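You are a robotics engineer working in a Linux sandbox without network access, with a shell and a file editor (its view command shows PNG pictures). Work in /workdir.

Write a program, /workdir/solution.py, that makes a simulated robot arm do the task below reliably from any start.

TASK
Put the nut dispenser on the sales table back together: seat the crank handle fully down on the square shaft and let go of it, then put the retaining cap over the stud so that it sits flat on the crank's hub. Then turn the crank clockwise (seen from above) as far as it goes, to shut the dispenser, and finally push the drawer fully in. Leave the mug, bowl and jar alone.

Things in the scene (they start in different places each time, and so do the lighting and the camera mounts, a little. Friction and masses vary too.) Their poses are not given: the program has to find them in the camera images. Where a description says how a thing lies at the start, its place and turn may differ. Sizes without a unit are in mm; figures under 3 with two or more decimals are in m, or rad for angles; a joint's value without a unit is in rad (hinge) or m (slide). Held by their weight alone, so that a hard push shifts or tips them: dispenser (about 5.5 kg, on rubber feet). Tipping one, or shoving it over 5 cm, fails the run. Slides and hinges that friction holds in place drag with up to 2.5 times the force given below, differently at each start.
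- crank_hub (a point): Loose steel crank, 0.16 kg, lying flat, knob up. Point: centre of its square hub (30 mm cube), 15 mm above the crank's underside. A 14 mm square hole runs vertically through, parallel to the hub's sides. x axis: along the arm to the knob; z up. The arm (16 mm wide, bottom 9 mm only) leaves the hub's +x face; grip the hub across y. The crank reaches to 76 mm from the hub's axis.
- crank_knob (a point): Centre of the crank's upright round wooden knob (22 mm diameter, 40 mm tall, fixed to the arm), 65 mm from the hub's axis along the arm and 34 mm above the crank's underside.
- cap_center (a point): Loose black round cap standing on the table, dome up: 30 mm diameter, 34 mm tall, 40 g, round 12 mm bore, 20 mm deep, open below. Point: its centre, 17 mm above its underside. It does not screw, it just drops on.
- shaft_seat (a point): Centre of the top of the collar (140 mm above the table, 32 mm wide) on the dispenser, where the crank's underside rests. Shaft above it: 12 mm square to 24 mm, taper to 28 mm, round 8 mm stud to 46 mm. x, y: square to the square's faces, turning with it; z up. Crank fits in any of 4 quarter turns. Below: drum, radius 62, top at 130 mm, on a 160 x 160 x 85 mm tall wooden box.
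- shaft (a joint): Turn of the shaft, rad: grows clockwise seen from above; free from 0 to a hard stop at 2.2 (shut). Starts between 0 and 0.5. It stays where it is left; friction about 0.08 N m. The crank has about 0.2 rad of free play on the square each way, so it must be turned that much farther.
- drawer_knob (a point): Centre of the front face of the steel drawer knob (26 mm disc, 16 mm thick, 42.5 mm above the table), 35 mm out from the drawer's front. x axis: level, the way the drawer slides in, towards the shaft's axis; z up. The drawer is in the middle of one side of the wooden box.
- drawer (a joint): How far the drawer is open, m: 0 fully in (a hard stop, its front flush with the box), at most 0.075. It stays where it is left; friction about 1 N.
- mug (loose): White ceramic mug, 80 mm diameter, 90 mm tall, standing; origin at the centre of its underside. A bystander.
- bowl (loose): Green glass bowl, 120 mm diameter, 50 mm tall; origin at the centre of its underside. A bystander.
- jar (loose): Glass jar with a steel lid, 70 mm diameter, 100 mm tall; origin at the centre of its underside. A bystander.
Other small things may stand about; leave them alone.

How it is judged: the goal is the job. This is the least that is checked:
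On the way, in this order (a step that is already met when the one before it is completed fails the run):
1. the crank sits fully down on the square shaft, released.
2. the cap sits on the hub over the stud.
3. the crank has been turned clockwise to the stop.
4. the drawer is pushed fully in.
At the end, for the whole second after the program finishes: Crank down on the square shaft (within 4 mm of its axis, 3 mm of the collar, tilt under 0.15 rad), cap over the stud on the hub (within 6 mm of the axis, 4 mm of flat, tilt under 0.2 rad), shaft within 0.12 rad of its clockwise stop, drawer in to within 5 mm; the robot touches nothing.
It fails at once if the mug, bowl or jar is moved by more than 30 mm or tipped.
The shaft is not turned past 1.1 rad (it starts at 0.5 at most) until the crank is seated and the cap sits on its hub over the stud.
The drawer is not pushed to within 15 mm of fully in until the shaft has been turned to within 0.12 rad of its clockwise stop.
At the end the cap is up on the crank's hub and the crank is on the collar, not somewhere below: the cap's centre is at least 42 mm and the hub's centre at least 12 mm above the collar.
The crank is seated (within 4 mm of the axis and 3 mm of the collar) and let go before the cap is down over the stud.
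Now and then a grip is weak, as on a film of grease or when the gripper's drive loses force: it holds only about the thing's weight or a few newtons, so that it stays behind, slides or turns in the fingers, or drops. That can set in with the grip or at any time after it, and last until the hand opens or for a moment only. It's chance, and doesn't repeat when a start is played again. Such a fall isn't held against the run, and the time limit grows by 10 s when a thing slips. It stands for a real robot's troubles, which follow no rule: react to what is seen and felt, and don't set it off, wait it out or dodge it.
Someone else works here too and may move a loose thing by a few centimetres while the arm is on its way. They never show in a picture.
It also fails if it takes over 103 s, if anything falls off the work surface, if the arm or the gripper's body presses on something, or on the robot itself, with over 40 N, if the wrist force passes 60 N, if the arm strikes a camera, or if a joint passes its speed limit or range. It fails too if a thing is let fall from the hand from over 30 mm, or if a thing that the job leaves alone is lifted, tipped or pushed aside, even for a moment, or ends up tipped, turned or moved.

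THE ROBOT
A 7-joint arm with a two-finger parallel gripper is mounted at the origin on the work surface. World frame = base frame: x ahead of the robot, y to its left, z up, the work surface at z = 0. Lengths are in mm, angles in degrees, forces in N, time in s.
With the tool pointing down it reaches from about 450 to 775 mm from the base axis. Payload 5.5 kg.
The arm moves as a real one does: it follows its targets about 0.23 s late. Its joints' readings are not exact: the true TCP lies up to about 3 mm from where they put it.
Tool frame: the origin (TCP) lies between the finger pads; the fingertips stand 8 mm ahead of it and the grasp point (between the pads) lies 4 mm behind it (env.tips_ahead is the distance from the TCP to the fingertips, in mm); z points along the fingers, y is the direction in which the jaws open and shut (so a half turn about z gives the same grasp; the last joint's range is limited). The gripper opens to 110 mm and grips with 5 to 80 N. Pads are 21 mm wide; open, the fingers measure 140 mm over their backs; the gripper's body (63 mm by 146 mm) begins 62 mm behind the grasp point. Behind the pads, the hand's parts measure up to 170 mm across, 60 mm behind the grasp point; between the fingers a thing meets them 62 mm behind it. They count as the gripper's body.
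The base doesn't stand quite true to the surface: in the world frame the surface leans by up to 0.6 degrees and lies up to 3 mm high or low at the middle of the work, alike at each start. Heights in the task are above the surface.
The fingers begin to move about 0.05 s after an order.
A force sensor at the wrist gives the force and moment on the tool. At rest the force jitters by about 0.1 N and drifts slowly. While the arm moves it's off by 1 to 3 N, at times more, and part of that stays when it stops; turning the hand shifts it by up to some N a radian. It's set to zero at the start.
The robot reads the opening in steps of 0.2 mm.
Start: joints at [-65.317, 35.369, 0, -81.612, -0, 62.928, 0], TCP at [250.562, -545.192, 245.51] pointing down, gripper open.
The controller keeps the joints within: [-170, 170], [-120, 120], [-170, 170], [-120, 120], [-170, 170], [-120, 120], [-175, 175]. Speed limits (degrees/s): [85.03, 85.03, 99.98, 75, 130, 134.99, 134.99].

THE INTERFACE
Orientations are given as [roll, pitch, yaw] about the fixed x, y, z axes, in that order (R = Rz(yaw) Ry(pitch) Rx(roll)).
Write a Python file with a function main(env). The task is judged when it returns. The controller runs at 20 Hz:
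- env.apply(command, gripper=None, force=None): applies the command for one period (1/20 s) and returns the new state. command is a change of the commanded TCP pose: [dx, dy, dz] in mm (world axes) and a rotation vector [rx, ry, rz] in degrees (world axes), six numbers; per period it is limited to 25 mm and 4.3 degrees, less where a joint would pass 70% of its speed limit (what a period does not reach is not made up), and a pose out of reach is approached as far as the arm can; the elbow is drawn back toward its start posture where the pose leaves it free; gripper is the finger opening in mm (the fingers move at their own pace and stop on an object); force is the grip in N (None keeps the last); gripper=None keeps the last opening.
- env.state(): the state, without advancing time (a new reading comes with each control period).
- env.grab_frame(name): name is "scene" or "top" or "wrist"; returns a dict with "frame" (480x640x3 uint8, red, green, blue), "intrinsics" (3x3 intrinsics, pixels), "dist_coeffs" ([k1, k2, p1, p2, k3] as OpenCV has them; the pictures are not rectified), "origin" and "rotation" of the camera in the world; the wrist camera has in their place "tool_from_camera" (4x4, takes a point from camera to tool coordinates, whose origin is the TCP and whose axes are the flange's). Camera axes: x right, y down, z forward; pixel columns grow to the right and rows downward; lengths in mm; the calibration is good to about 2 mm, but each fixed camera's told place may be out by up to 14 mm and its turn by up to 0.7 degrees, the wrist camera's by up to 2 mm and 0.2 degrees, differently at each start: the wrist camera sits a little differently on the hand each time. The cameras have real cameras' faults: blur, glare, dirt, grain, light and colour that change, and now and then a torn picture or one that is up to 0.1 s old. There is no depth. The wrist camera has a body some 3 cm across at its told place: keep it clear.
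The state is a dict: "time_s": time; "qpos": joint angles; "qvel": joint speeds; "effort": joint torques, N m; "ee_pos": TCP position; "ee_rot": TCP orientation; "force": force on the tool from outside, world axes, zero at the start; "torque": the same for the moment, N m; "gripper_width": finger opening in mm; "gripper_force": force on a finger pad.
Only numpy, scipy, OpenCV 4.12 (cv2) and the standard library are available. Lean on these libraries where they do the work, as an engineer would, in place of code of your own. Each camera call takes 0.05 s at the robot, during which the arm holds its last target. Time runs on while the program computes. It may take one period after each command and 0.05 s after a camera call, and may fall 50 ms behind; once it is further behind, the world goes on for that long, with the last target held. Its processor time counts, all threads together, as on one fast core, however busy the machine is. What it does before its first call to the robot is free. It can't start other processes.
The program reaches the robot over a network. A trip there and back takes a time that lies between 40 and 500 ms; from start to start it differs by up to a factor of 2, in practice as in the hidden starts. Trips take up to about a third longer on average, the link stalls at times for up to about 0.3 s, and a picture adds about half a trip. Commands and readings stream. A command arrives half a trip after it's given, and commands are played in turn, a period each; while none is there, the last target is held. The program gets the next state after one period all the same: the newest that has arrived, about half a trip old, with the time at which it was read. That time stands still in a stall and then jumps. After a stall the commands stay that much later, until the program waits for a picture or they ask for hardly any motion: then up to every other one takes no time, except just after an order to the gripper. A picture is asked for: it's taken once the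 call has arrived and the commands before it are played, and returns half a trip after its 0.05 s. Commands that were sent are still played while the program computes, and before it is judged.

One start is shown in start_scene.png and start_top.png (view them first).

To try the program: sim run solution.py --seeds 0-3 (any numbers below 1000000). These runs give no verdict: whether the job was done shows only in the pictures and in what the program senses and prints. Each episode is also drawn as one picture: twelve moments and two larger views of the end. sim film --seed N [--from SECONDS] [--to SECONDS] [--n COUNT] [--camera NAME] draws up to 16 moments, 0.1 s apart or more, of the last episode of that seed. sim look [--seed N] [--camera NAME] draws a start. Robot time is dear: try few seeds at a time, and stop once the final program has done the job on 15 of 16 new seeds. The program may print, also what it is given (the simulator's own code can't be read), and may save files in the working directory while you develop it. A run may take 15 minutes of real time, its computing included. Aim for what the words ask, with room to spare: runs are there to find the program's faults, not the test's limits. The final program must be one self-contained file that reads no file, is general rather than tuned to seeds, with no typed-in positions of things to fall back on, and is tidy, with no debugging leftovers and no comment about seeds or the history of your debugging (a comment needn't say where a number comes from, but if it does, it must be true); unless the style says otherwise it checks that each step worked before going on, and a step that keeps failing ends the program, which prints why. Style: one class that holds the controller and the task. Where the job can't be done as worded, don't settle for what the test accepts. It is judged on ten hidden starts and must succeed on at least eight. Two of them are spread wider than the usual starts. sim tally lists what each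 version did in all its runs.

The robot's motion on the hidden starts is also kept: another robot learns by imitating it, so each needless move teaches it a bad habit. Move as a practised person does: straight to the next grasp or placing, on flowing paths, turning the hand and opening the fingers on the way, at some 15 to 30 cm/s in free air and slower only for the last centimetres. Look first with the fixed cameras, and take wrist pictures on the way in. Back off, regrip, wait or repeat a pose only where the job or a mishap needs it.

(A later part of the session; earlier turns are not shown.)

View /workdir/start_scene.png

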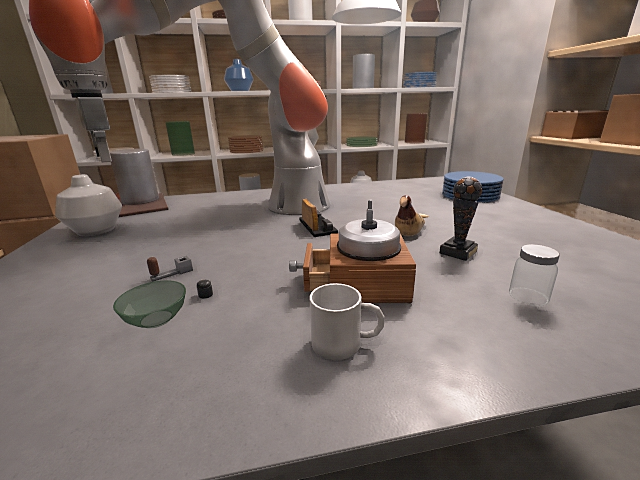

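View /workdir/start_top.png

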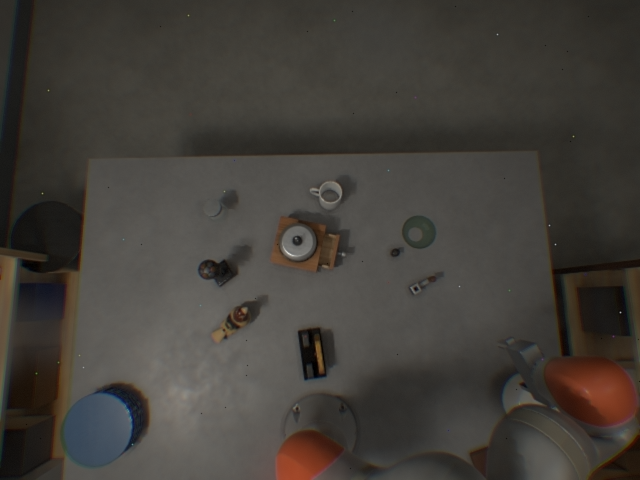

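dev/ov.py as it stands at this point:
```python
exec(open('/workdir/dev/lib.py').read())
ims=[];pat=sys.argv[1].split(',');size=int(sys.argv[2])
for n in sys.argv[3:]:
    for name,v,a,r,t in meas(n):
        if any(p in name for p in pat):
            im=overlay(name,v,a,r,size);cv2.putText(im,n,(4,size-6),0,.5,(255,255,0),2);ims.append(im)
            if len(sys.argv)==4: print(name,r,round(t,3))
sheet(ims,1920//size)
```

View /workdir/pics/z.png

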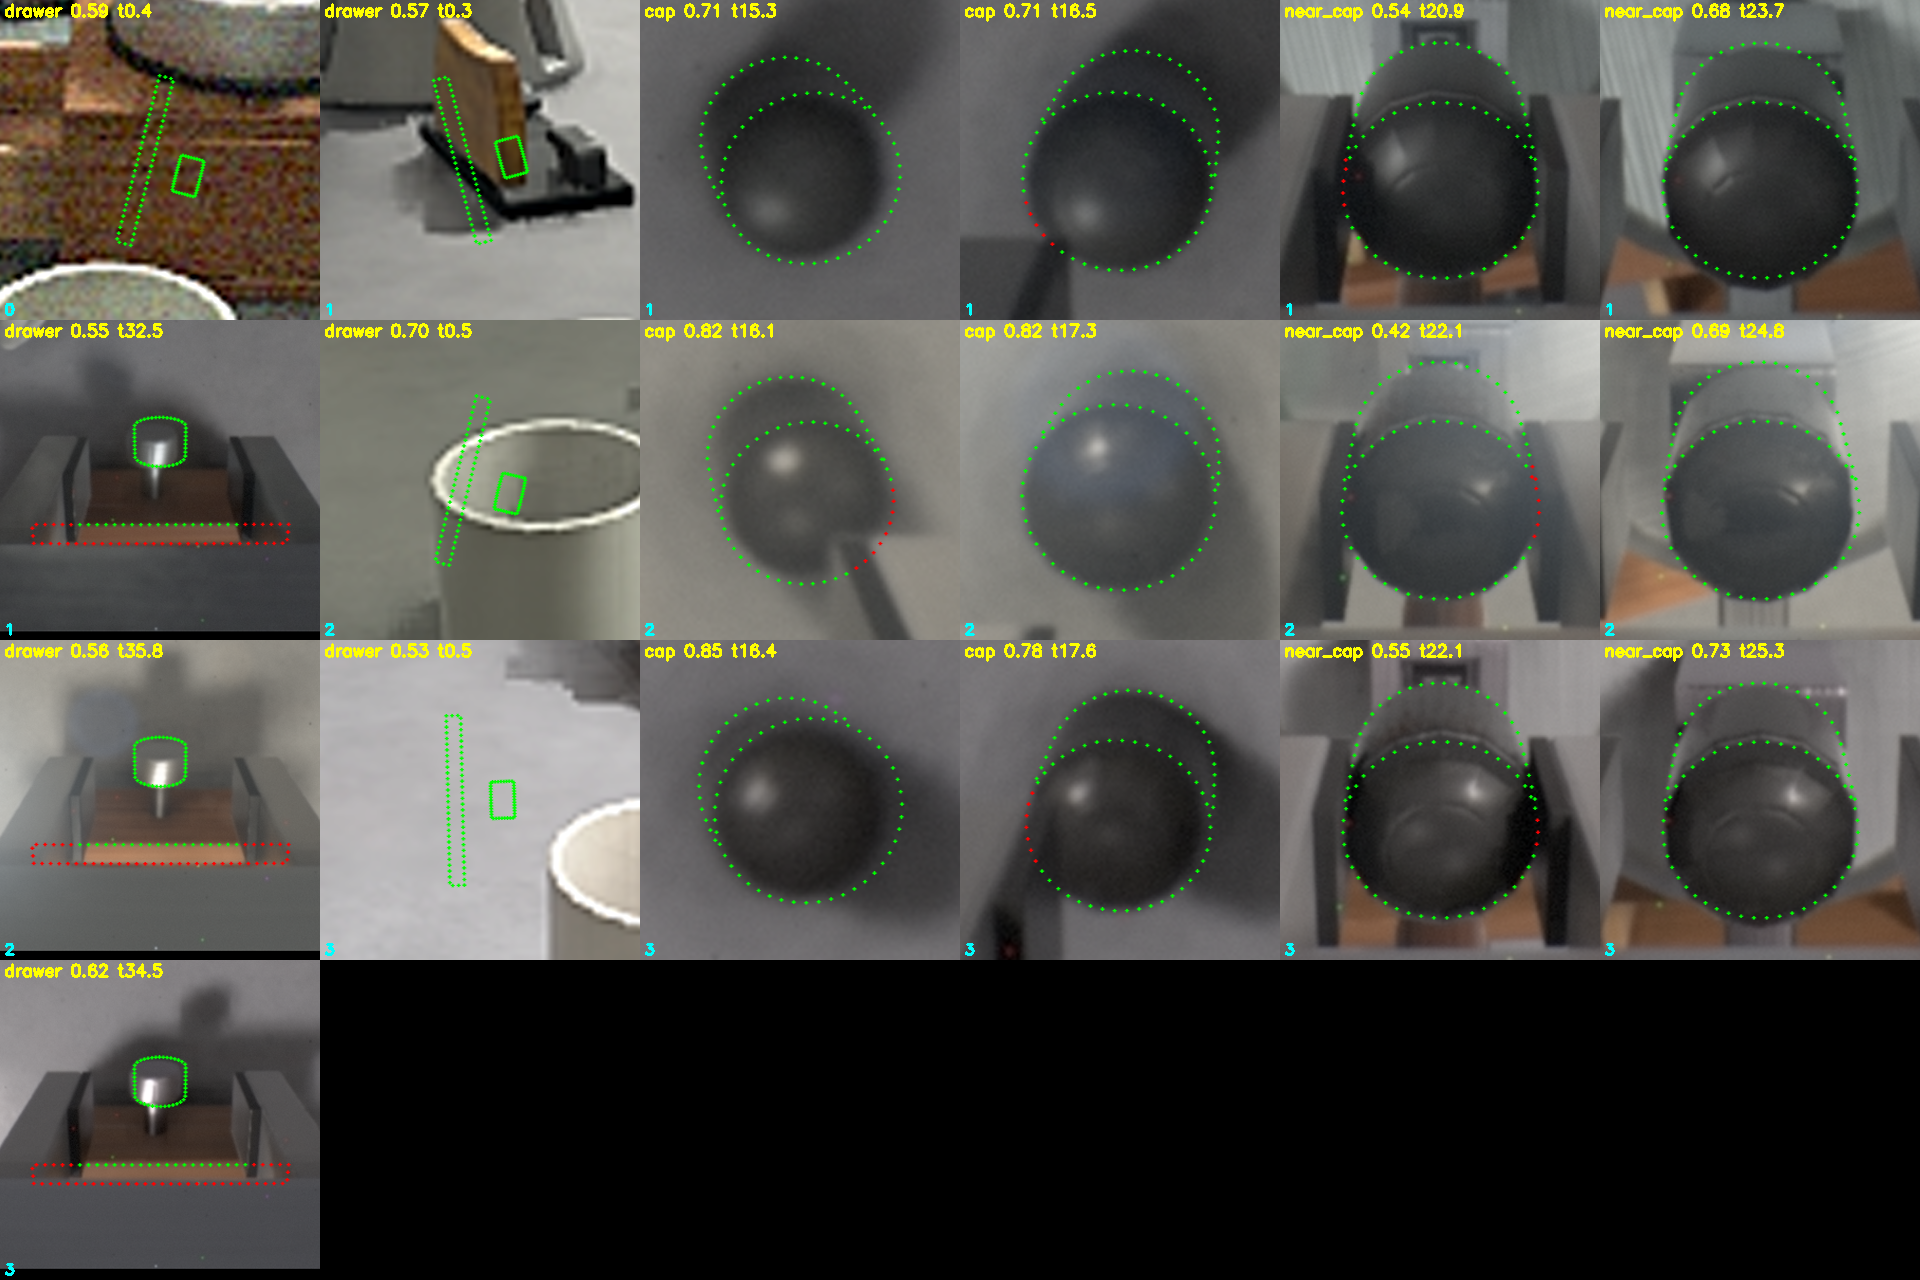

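```bash
cd /workdir; python3 - <<'E'
exec(open('/workdir/dev/lib.py').read())
import io,contextlib
def tr(n,a,b,k=2):
    f=io.StringIO()
    with contextlib.redirect_stdout(f): trace(n,a,b)
    print('\n'.join(f.getvalue().split('\n')[::k]));print()
tr(0,9.5,16);tr(1,27.6,30.3)
for name,v,a,r,t in meas(0): print(name,round(v.state['time_s'],1),r)
E
python3 dev/ov.py crank,shaft,collar 320 0 >/dev/null
```

View /workdir/pics/z.png

```text
9.53 [ 0.   0.  -0.7  0. ] [583.79  63.72 194.14] F [-6.   4.5 -0.2] w 30.0 12.0 0 12
9.62 [ 0.   0.  -0.7  0. ] [583.78  63.74 193.  ] F [-5.8  4.5  0.1] w 30.0 12.0 0 12
9.73 [ 0.   0.  -0.7  0. ] [583.8   63.75 191.79] F [-6.3  4.5 -0.1] w 30.0 12.0 0 12
9.83 [ 0.   0.  -0.7  0. ] [583.77  63.76 190.54] F [-6.4  4.6  0.2] w 30.0 12.0 0 12
9.93 [ 0.    0.   -1.19  0.  ] [583.77  63.73 189.32] F [-6.4  4.8 -0. ] w 30.0 12.0 0 12
10.03 [ 0.    0.   -2.12  0.  ] [583.77  63.77 187.84] F [-6.5  5.1 -0.2] w 30.0 12.0 0 12
10.13 [ 0.    0.   -2.12  0.  ] [583.75  63.76 186.38] F [-6.8  5.3  1.2] w 30.0 12.0 0 12
10.23 [ 0.    0.   -2.12  0.  ] [583.9   63.72 184.3 ] F [-6.6  4.7  4.1] w 30.0 12.0 0 12
10.32 [0. 0. 0. 0.] [584.13  63.64 181.61] F [-3.6  1.  16.3] w 30.0 12.0 0 12
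10.43 [0.  0.  0.9 0. ] [583.78  63.79 177.35] F [-7.3  5.8  1.3] w 30.0 12.0 0 12
10.53 [0.  0.  0.9 0. ] [583.58  63.88 173.61] F [-8.6  6.7  0.1] w 30.0 12.0 0 12
10.62 [0.   0.   0.   3.33] [583.45  63.9  174.47] F [-6.7  4.6 -3.5] w 30.0 12.0 0 12
10.73 [0.   0.   0.   1.17] [583.73  63.89 179.32] F [-4.2  2.8 -2. ] w 30.0 12.0 0 12
10.82 [0. 0. 0. 0.] [583.91  63.82 182.27] F [-1.9  0.1 -1.7] w 30.0 12.0 0 12
10.92 [0. 0. 0. 0.] [584.08  63.71 183.97] F [-0.4 -0.1 -1.7] w 30.0 12.0 0 12
11.03 [0. 0. 0. 0.] [584.07  63.66 184.92] F [-0.6 -0.3 -1.5] w 30.0 12.0 0 12
11.11 [0. 0. 0. 0.] [584.04  63.61 185.19] F [-0.9 -0.4 -2. ] w 30.0 12.0 0 12
11.23 [ 0.    0.   -0.32  0.  ] [584.03  63.67 185.41] F [-1.   0.2 -1.8] w 30.0 12.0 0 12
11.32 [ 0.    0.   -0.39  0.  ] [584.05  63.63 185.47] F [-1.2 -0.1 -1.9] w 30.0 12.0 0 12
11.43 [ 0.    0.   -0.39  0.  ] [584.08  63.63 185.5 ] F [-0.9 -0.  -2. ] w 30.0 12.0 0 12
11.53 [ 0.    0.   -0.39  0.  ] [584.07  63.66 185.2 ] F [-1.  -0.1 -1.8] w 30.0 12.0 0 12
11.63 [ 0.    0.   -0.39  0.  ] [584.06  63.65 184.66] F [-1.1 -0.1 -1.5] w 30.0 12.0 0 12
11.72 [ 0.    0.   -0.39  0.  ] [584.08  63.63 184.05] F [-1.  -0.1 -1.4] w 30.0 12.0 0 12
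11.83 [ 0.    0.   -0.39  0.  ] [584.04  63.68 183.3 ] F [-1.3  0.1 -1.7] w 30.0 12.0 0 12
11.93 [ 0.    0.   -0.39  0.  ] [584.    63.69 182.52] F [-1.1  0.2 -1.2] w 30.0 12.0 0 12
12.03 [ 0.    0.   -0.39  0.  ] [584.01  63.69 181.83] F [-2.1  0.5  2.8] w 30.0 12.0 0 12
12.12 [-0.04  0.09  2.83  0.01] [584.06  63.75 181.33] F [-3.   0.8  8.1] w 30.0 12.0 0 12
12.22 [0.  0.  2.2 0. ] [584.14  63.75 180.7 ] F [-3.6  2.3  3.3] w 30.0 12.0 0 12
12.33 [ 0.   -0.    0.   -1.34] [583.64  63.96 179.8 ] F [-5.3  4.2 -1.5] w 30.0 12.0 0 12
12.43 [ 0.  0.  0. -4.] [583.67  63.98 180.89] F [-4.4  3.1 -2.5] w 30.0 12.0 0 12
12.53 [ 0.    0.    0.   -3.67] [583.98  63.76 182.94] F [-1.   0.8 -1.2] w 30.0 12.0 0 12
12.63 [0. 0. 0. 0.] [584.01  63.68 184.21] F [-1.3  0.4 -1.2] w 30.0 12.0 0 12
12.72 [0. 0. 0. 0.] [584.    63.68 184.81] F [-0.7 -0.2 -1.4] w 30.0 12.0 0 12
12.82 [0. 0. 0. 0.] [583.98  63.72 185.1 ] F [-0.9 -0.2 -2. ] w 30.0 12.0 0 12
12.93 [0. 0. 0. 0.] [583.99  63.75 185.32] F [-0.4 -0.3 -1.9] w 30.0 12.0 0 12
13.03 [0. 0. 0. 0.] [583.99  63.77 185.37] F [-0.2 -0.4 -1.8] w 30.0 12.0 0 12
13.12 [ 0.    0.   -0.32  0.  ] [584.02  63.76 185.43] F [-0.5  0.2 -1.7] w 30.0 12.0 0 12
13.21 [ 0.    0.   -0.39  0.  ] [584.01  63.76 185.43] F [-0.3  0.1 -1.6] w 30.0 12.0 0 12
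13.33 [ 0.    0.   -0.39  0.  ] [584.02  63.75 185.41] F [-0.4  0.  -1.7] w 30.0 12.0 0 12
13.43 [ 0.    0.   -0.39  0.  ] [584.02  63.73 185.11] F [-0.7  0.2 -1.5] w 30.0 12.0 0 12
13.53 [ 0.    0.   -0.39  0.  ] [584.03  63.71 184.64] F [-0.6  0.2 -1.7] w 30.0 12.0 0 12
13.63 [ 0.    0.   -0.39  0.  ] [584.03  63.73 183.91] F [-0.6  0.1 -1.8] w 30.0 12.0 0 12
13.71 [ 0.    0.   -0.39  0.  ] [584.01  63.74 183.37] F [-0.6  0.  -1.7] w 30.0 12.0 0 12
13.83 [ 0.    0.   -0.39  0.  ] [584.01  63.76 182.45] F [-1.   0.2 -1.4] w 30.0 12.0 0 12
13.92 [ 0.    0.   -0.39  0.  ] [584.02  63.77 181.88] F [-1.5  0.4  2.4] w 30.0 12.0 0 12
14.03 [-0.05  0.07  2.87  0.01] [584.1   63.81 181.17] F [-2.8  0.8  9.3] w 30.0 12.0 0 12
14.12 [0.  0.  2.2 0. ] [584.18  63.82 180.64] F [-2.8  3.5  0.9] w 30.0 12.0 0 12
14.22 [0.  0.  0.  1.2] [583.67  64.08 179.7 ] F [-4.5  4.4 -1.2] w 30.0 12.0 0 12
14.32 [ 0.    0.   -0.    3.77] [583.63  64.06 180.68] F [-3.6  3.3 -2.5] w 30.0 12.0 0 12
14.43 [0.   0.   0.   3.77] [583.93  63.86 182.77] F [-0.4 -0.1 -1.6] w 30.0 12.0 0 12
14.53 [0.   0.   0.   3.77] [583.98  63.85 184.21] F [-0.2  0.4 -1.3] w 30.0 12.0 0 12
14.63 [0.  0.  0.  1.2] [583.94  63.83 184.79] F [-0.5 -0.3 -2. ] w 30.0 12.0 0 12
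14.72 [0. 0. 0. 0.] [583.92  63.83 185.08] F [-0.8 -0.5 -1.7] w 30.0 12.0 0 12
14.81 [0. 0. 0. 0.] [583.85  63.78 185.13] F [-0.5  0.5 -1.1] w 30.0 12.0 0 12
14.92 [0. 0. 0. 0.] [583.89  63.76 185.26] F [-1.  -0.6 -2.2] w 30.0 12.0 0 12
15.03 [0. 0. 0. 0.] [583.94  63.77 185.35] F [-1.1 -0.2 -1.7] w 30.0 12.0 0 12
15.13 [ 0.    0.   -0.32  0.  ] [583.96  63.8  185.41] F [-1.5  0.  -1.7] w 30.0 12.0 0 12
15.23 [ 0.    0.   -0.39  0.  ] [583.99  63.82 185.45] F [-1.  -0.2 -1.8] w 30.0 12.0 0 12
15.32 [ 0.    0.   -0.39  0.  ] [583.99  63.83 185.4 ] F [-1.2 -0.2 -1.7] w 30.0 12.0 0 12
15.43 [ 0.    0.   -0.39  0.  ] [583.96  63.84 185.12] F [-0.9 -0.2 -1.6] w 30.0 12.0 0 12
15.53 [ 0.    0.   -0.39  0.  ] [583.95  63.87 184.55] F [-1.2 -0.3 -1.8] w 30.0 12.0 0 12
15.62 [ 0.    0.   -0.39  0.  ] [583.97  63.77 183.93] F [-0.7 -0.1 -1.6] w 30.0 12.0 0 12
15.72 [ 0.    0.   -0.39  0.  ] [583.95  63.84 183.22] F [-0.7 -0.2 -1.6] w 30.0 12.0 0 12
15.83 [ 0.    0.   -0.39  0.  ] [583.99  63.86 182.46] F [-0.9  0.2  0.1] w 30.0 12.0 0 12
15.93 [ 0.    0.   -0.39  0.  ] [584.06  63.85 181.88] F [-1.9  0.3  6.2] w 30.0 12.0 0 12


27.60 [ 0.22  0.33  0.   -0.35] [576.52 244.32 176.86] F [ 0.3 -1.1 -1. ] w 27.1 0.7 27.0 30
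27.71 [ 0.22  0.33  0.   -0.35] [576.93 245.05 176.87] F [-0.1 -1.1 -0.7] w 27.1 0.8 27.0 30
27.78 [ 0.23  0.33  0.   -0.35] [577.22 245.51 176.83] F [-0.5 -1.  -0.7] w 27.1 0.8 27.0 30
27.92 [ 0.23  0.33  0.   -0.35] [577.74 246.46 176.83] F [-0.7 -1.  -0.8] w 27.1 0.8 27.0 30
28.02 [ 0.23  0.32  0.   -0.35] [578.17 247.12 176.84] F [-0.6 -0.8 -0.5] w 27.1 0.8 27.0 30
28.11 [ 0.24  0.32  0.   -0.35] [578.58 247.73 176.89] F [-0.5 -0.7 -0.5] w 27.1 0.8 27.0 30
28.20 [ 0.24  0.32  0.   -0.35] [578.98 248.34 176.88] F [-0.9 -0.6 -0.7] w 27.1 0.8 27.0 30
28.30 [ 0.25  0.31  0.   -0.35] [579.39 248.94 176.81] F [-0.9 -1.  -0.7] w 27.1 0.9 27.0 30
28.41 [ 0.25  0.31  0.   -0.35] [579.88 249.68 176.85] F [-1.1 -1.  -0.6] w 27.1 0.9 27.0 30
28.52 [ 0.25  0.31  0.   -0.35] [580.39 250.41 176.87] F [-1.1 -0.8  0.1] w 27.1 0.9 27.0 30
28.61 [ 0.26  0.31  0.   -0.35] [580.84 251.02 176.85] F [-1.5 -0.9 -0.2] w 27.1 0.9 27.0 30
28.70 [ 0.26  0.3   0.   -0.35] [581.26 251.62 176.86] F [-1.8 -0.7 -0.5] w 27.1 0.9 27.0 30
28.82 [ 0.26  0.3   0.   -0.35] [581.79 252.38 176.84] F [-1.7 -0.3 -0.2] w 27.1 0.9 27.0 30
28.91 [ 0.27  0.3   0.   -0.35] [582.22 252.93 176.82] F [-2.  -0.5 -0.1] w 27.1 1.0 27.0 30
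29.01 [ 0.27  0.29  0.   -0.35] [582.72 253.55 176.83] F [-2.1 -0.5  0.1] w 27.1 1.3 27.0 30
29.11 [ 0.27  0.29  0.   -0.35] [583.22 254.09 176.81] F [-2.8 -1.1 -0.1] w 27.1 1.6 27.0 30
29.22 [ 0.28  0.29  0.   -0.35] [583.76 254.69 176.83] F [-4.  -1.4  0.1] w 27.1 1.9 27.0 30
29.32 [ 0.28  0.28  0.   -0.35] [584.24 255.3  176.81] F [-4.3 -2.1  0.6] w 27.1 2.3 27.0 30
29.41 [ 0.29  0.28  0.   -0.35] [584.71 255.83 176.81] F [-4.5 -1.8  0.8] w 27.1 2.5 27.0 30
29.52 [0. 0. 0. 0.] [585.22 256.42 176.78] F [-5.  -2.4  0.7] w 27.1 2.8 27.0 30
29.62 [ 0.29  0.27  0.   -0.35] [585.77 256.97 176.76] F [-5.4 -2.9  1.1] w 27.1 3.2 27.0 30
29.71 [ 0.29  0.27  0.   -0.35] [586.23 257.48 176.77] F [-5.7 -3.   1.4] w 27.1 3.4 27.0 30
29.80 [ 0.3   0.27  0.   -0.35] [586.73 257.92 176.75] F [-6.7 -3.4  1.2] w 27.1 3.6 27.0 30
29.92 [ 0.3   0.26  0.   -0.35] [587.23 258.46 176.74] F [-7.1 -4.   1.6] w 27.1 3.9 27.0 30
30.02 [0. 0. 0. 0.] [587.71 258.9  176.74] F [-7.2 -3.6  1.6] w 27.1 4.1 46 30
30.12 [0. 0. 0. 0.] [588.21 259.44 176.7 ] F [-8.1 -3.8  2. ] w 27.1 4.3 46 30
30.21 [0. 0. 0. 0.] [588.69 259.9  176.75] F [-7.9 -3.5  1.7] w 27.1 4.5 46 30
30.30 [0. 0. 0. 0.] [588.71 259.63 176.77] F [ 0.6 -1.2  0. ] w 37.6 0.6 46 30

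measure_drawer 0.4 (62.49999999999999, 0.5885549439681973)
measure_crank 2.1 (array([ 477.88, -387.53,   -0.07,   18.3 ,    0.  ]), 0.8042396870781054)
measure_crank 3.1 (array([ 464.65, -401.38,   -1.21,   12.77,    0.  ]), 0.7271603640961014)
measure_held_crank 7.6 (array([536.07,  49.11, 199.71, -29.77,   0.3 ]), 0.7433337016194108)
measure_box 7.6 (array([581.23,  65.82,  -2.04,  74.67,   0.  ]), 0.8998084970885176)
measure_collar 7.6 (array([580.89,  64.55,  -2.04,  74.67,   0.  ]), 0.7770775730735278)
measure_shaft 7.6 (24.0, np.float64(0.39265933103639855))
measure_released_crank 21.0 (array([581.64,  62.65, 136.75, -18.31,   0.  ]), 0.18678428982105424)
measure_crank 26.7 (array([ 640.21, -315.87,   -2.6 ,  288.87,    0.  ]), 0.19170316689798386)
measure_crank 27.3 (array([ 628.11, -322.48,   -1.66,  202.47,    0.  ]), 0.2847833759971072)
measure_crank 27.6 (array([ 628.73, -320.97,   -0.08,  283.97,    0.  ]), 0.2133924477442198)
measure_crank 32.6 (array([ 638.66, -305.61,    0.42,  106.04,    0.  ]), 0.2528884715924266)
measure_crank 33.1 (array([ 628.51, -313.01,   -1.03,   26.66,    0.  ]), 0.2614671063655853)
measure_crank 33.4 (array([ 627.25, -313.17,   -1.53,   26.07,    0.  ]), 0.291284303448793)
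```

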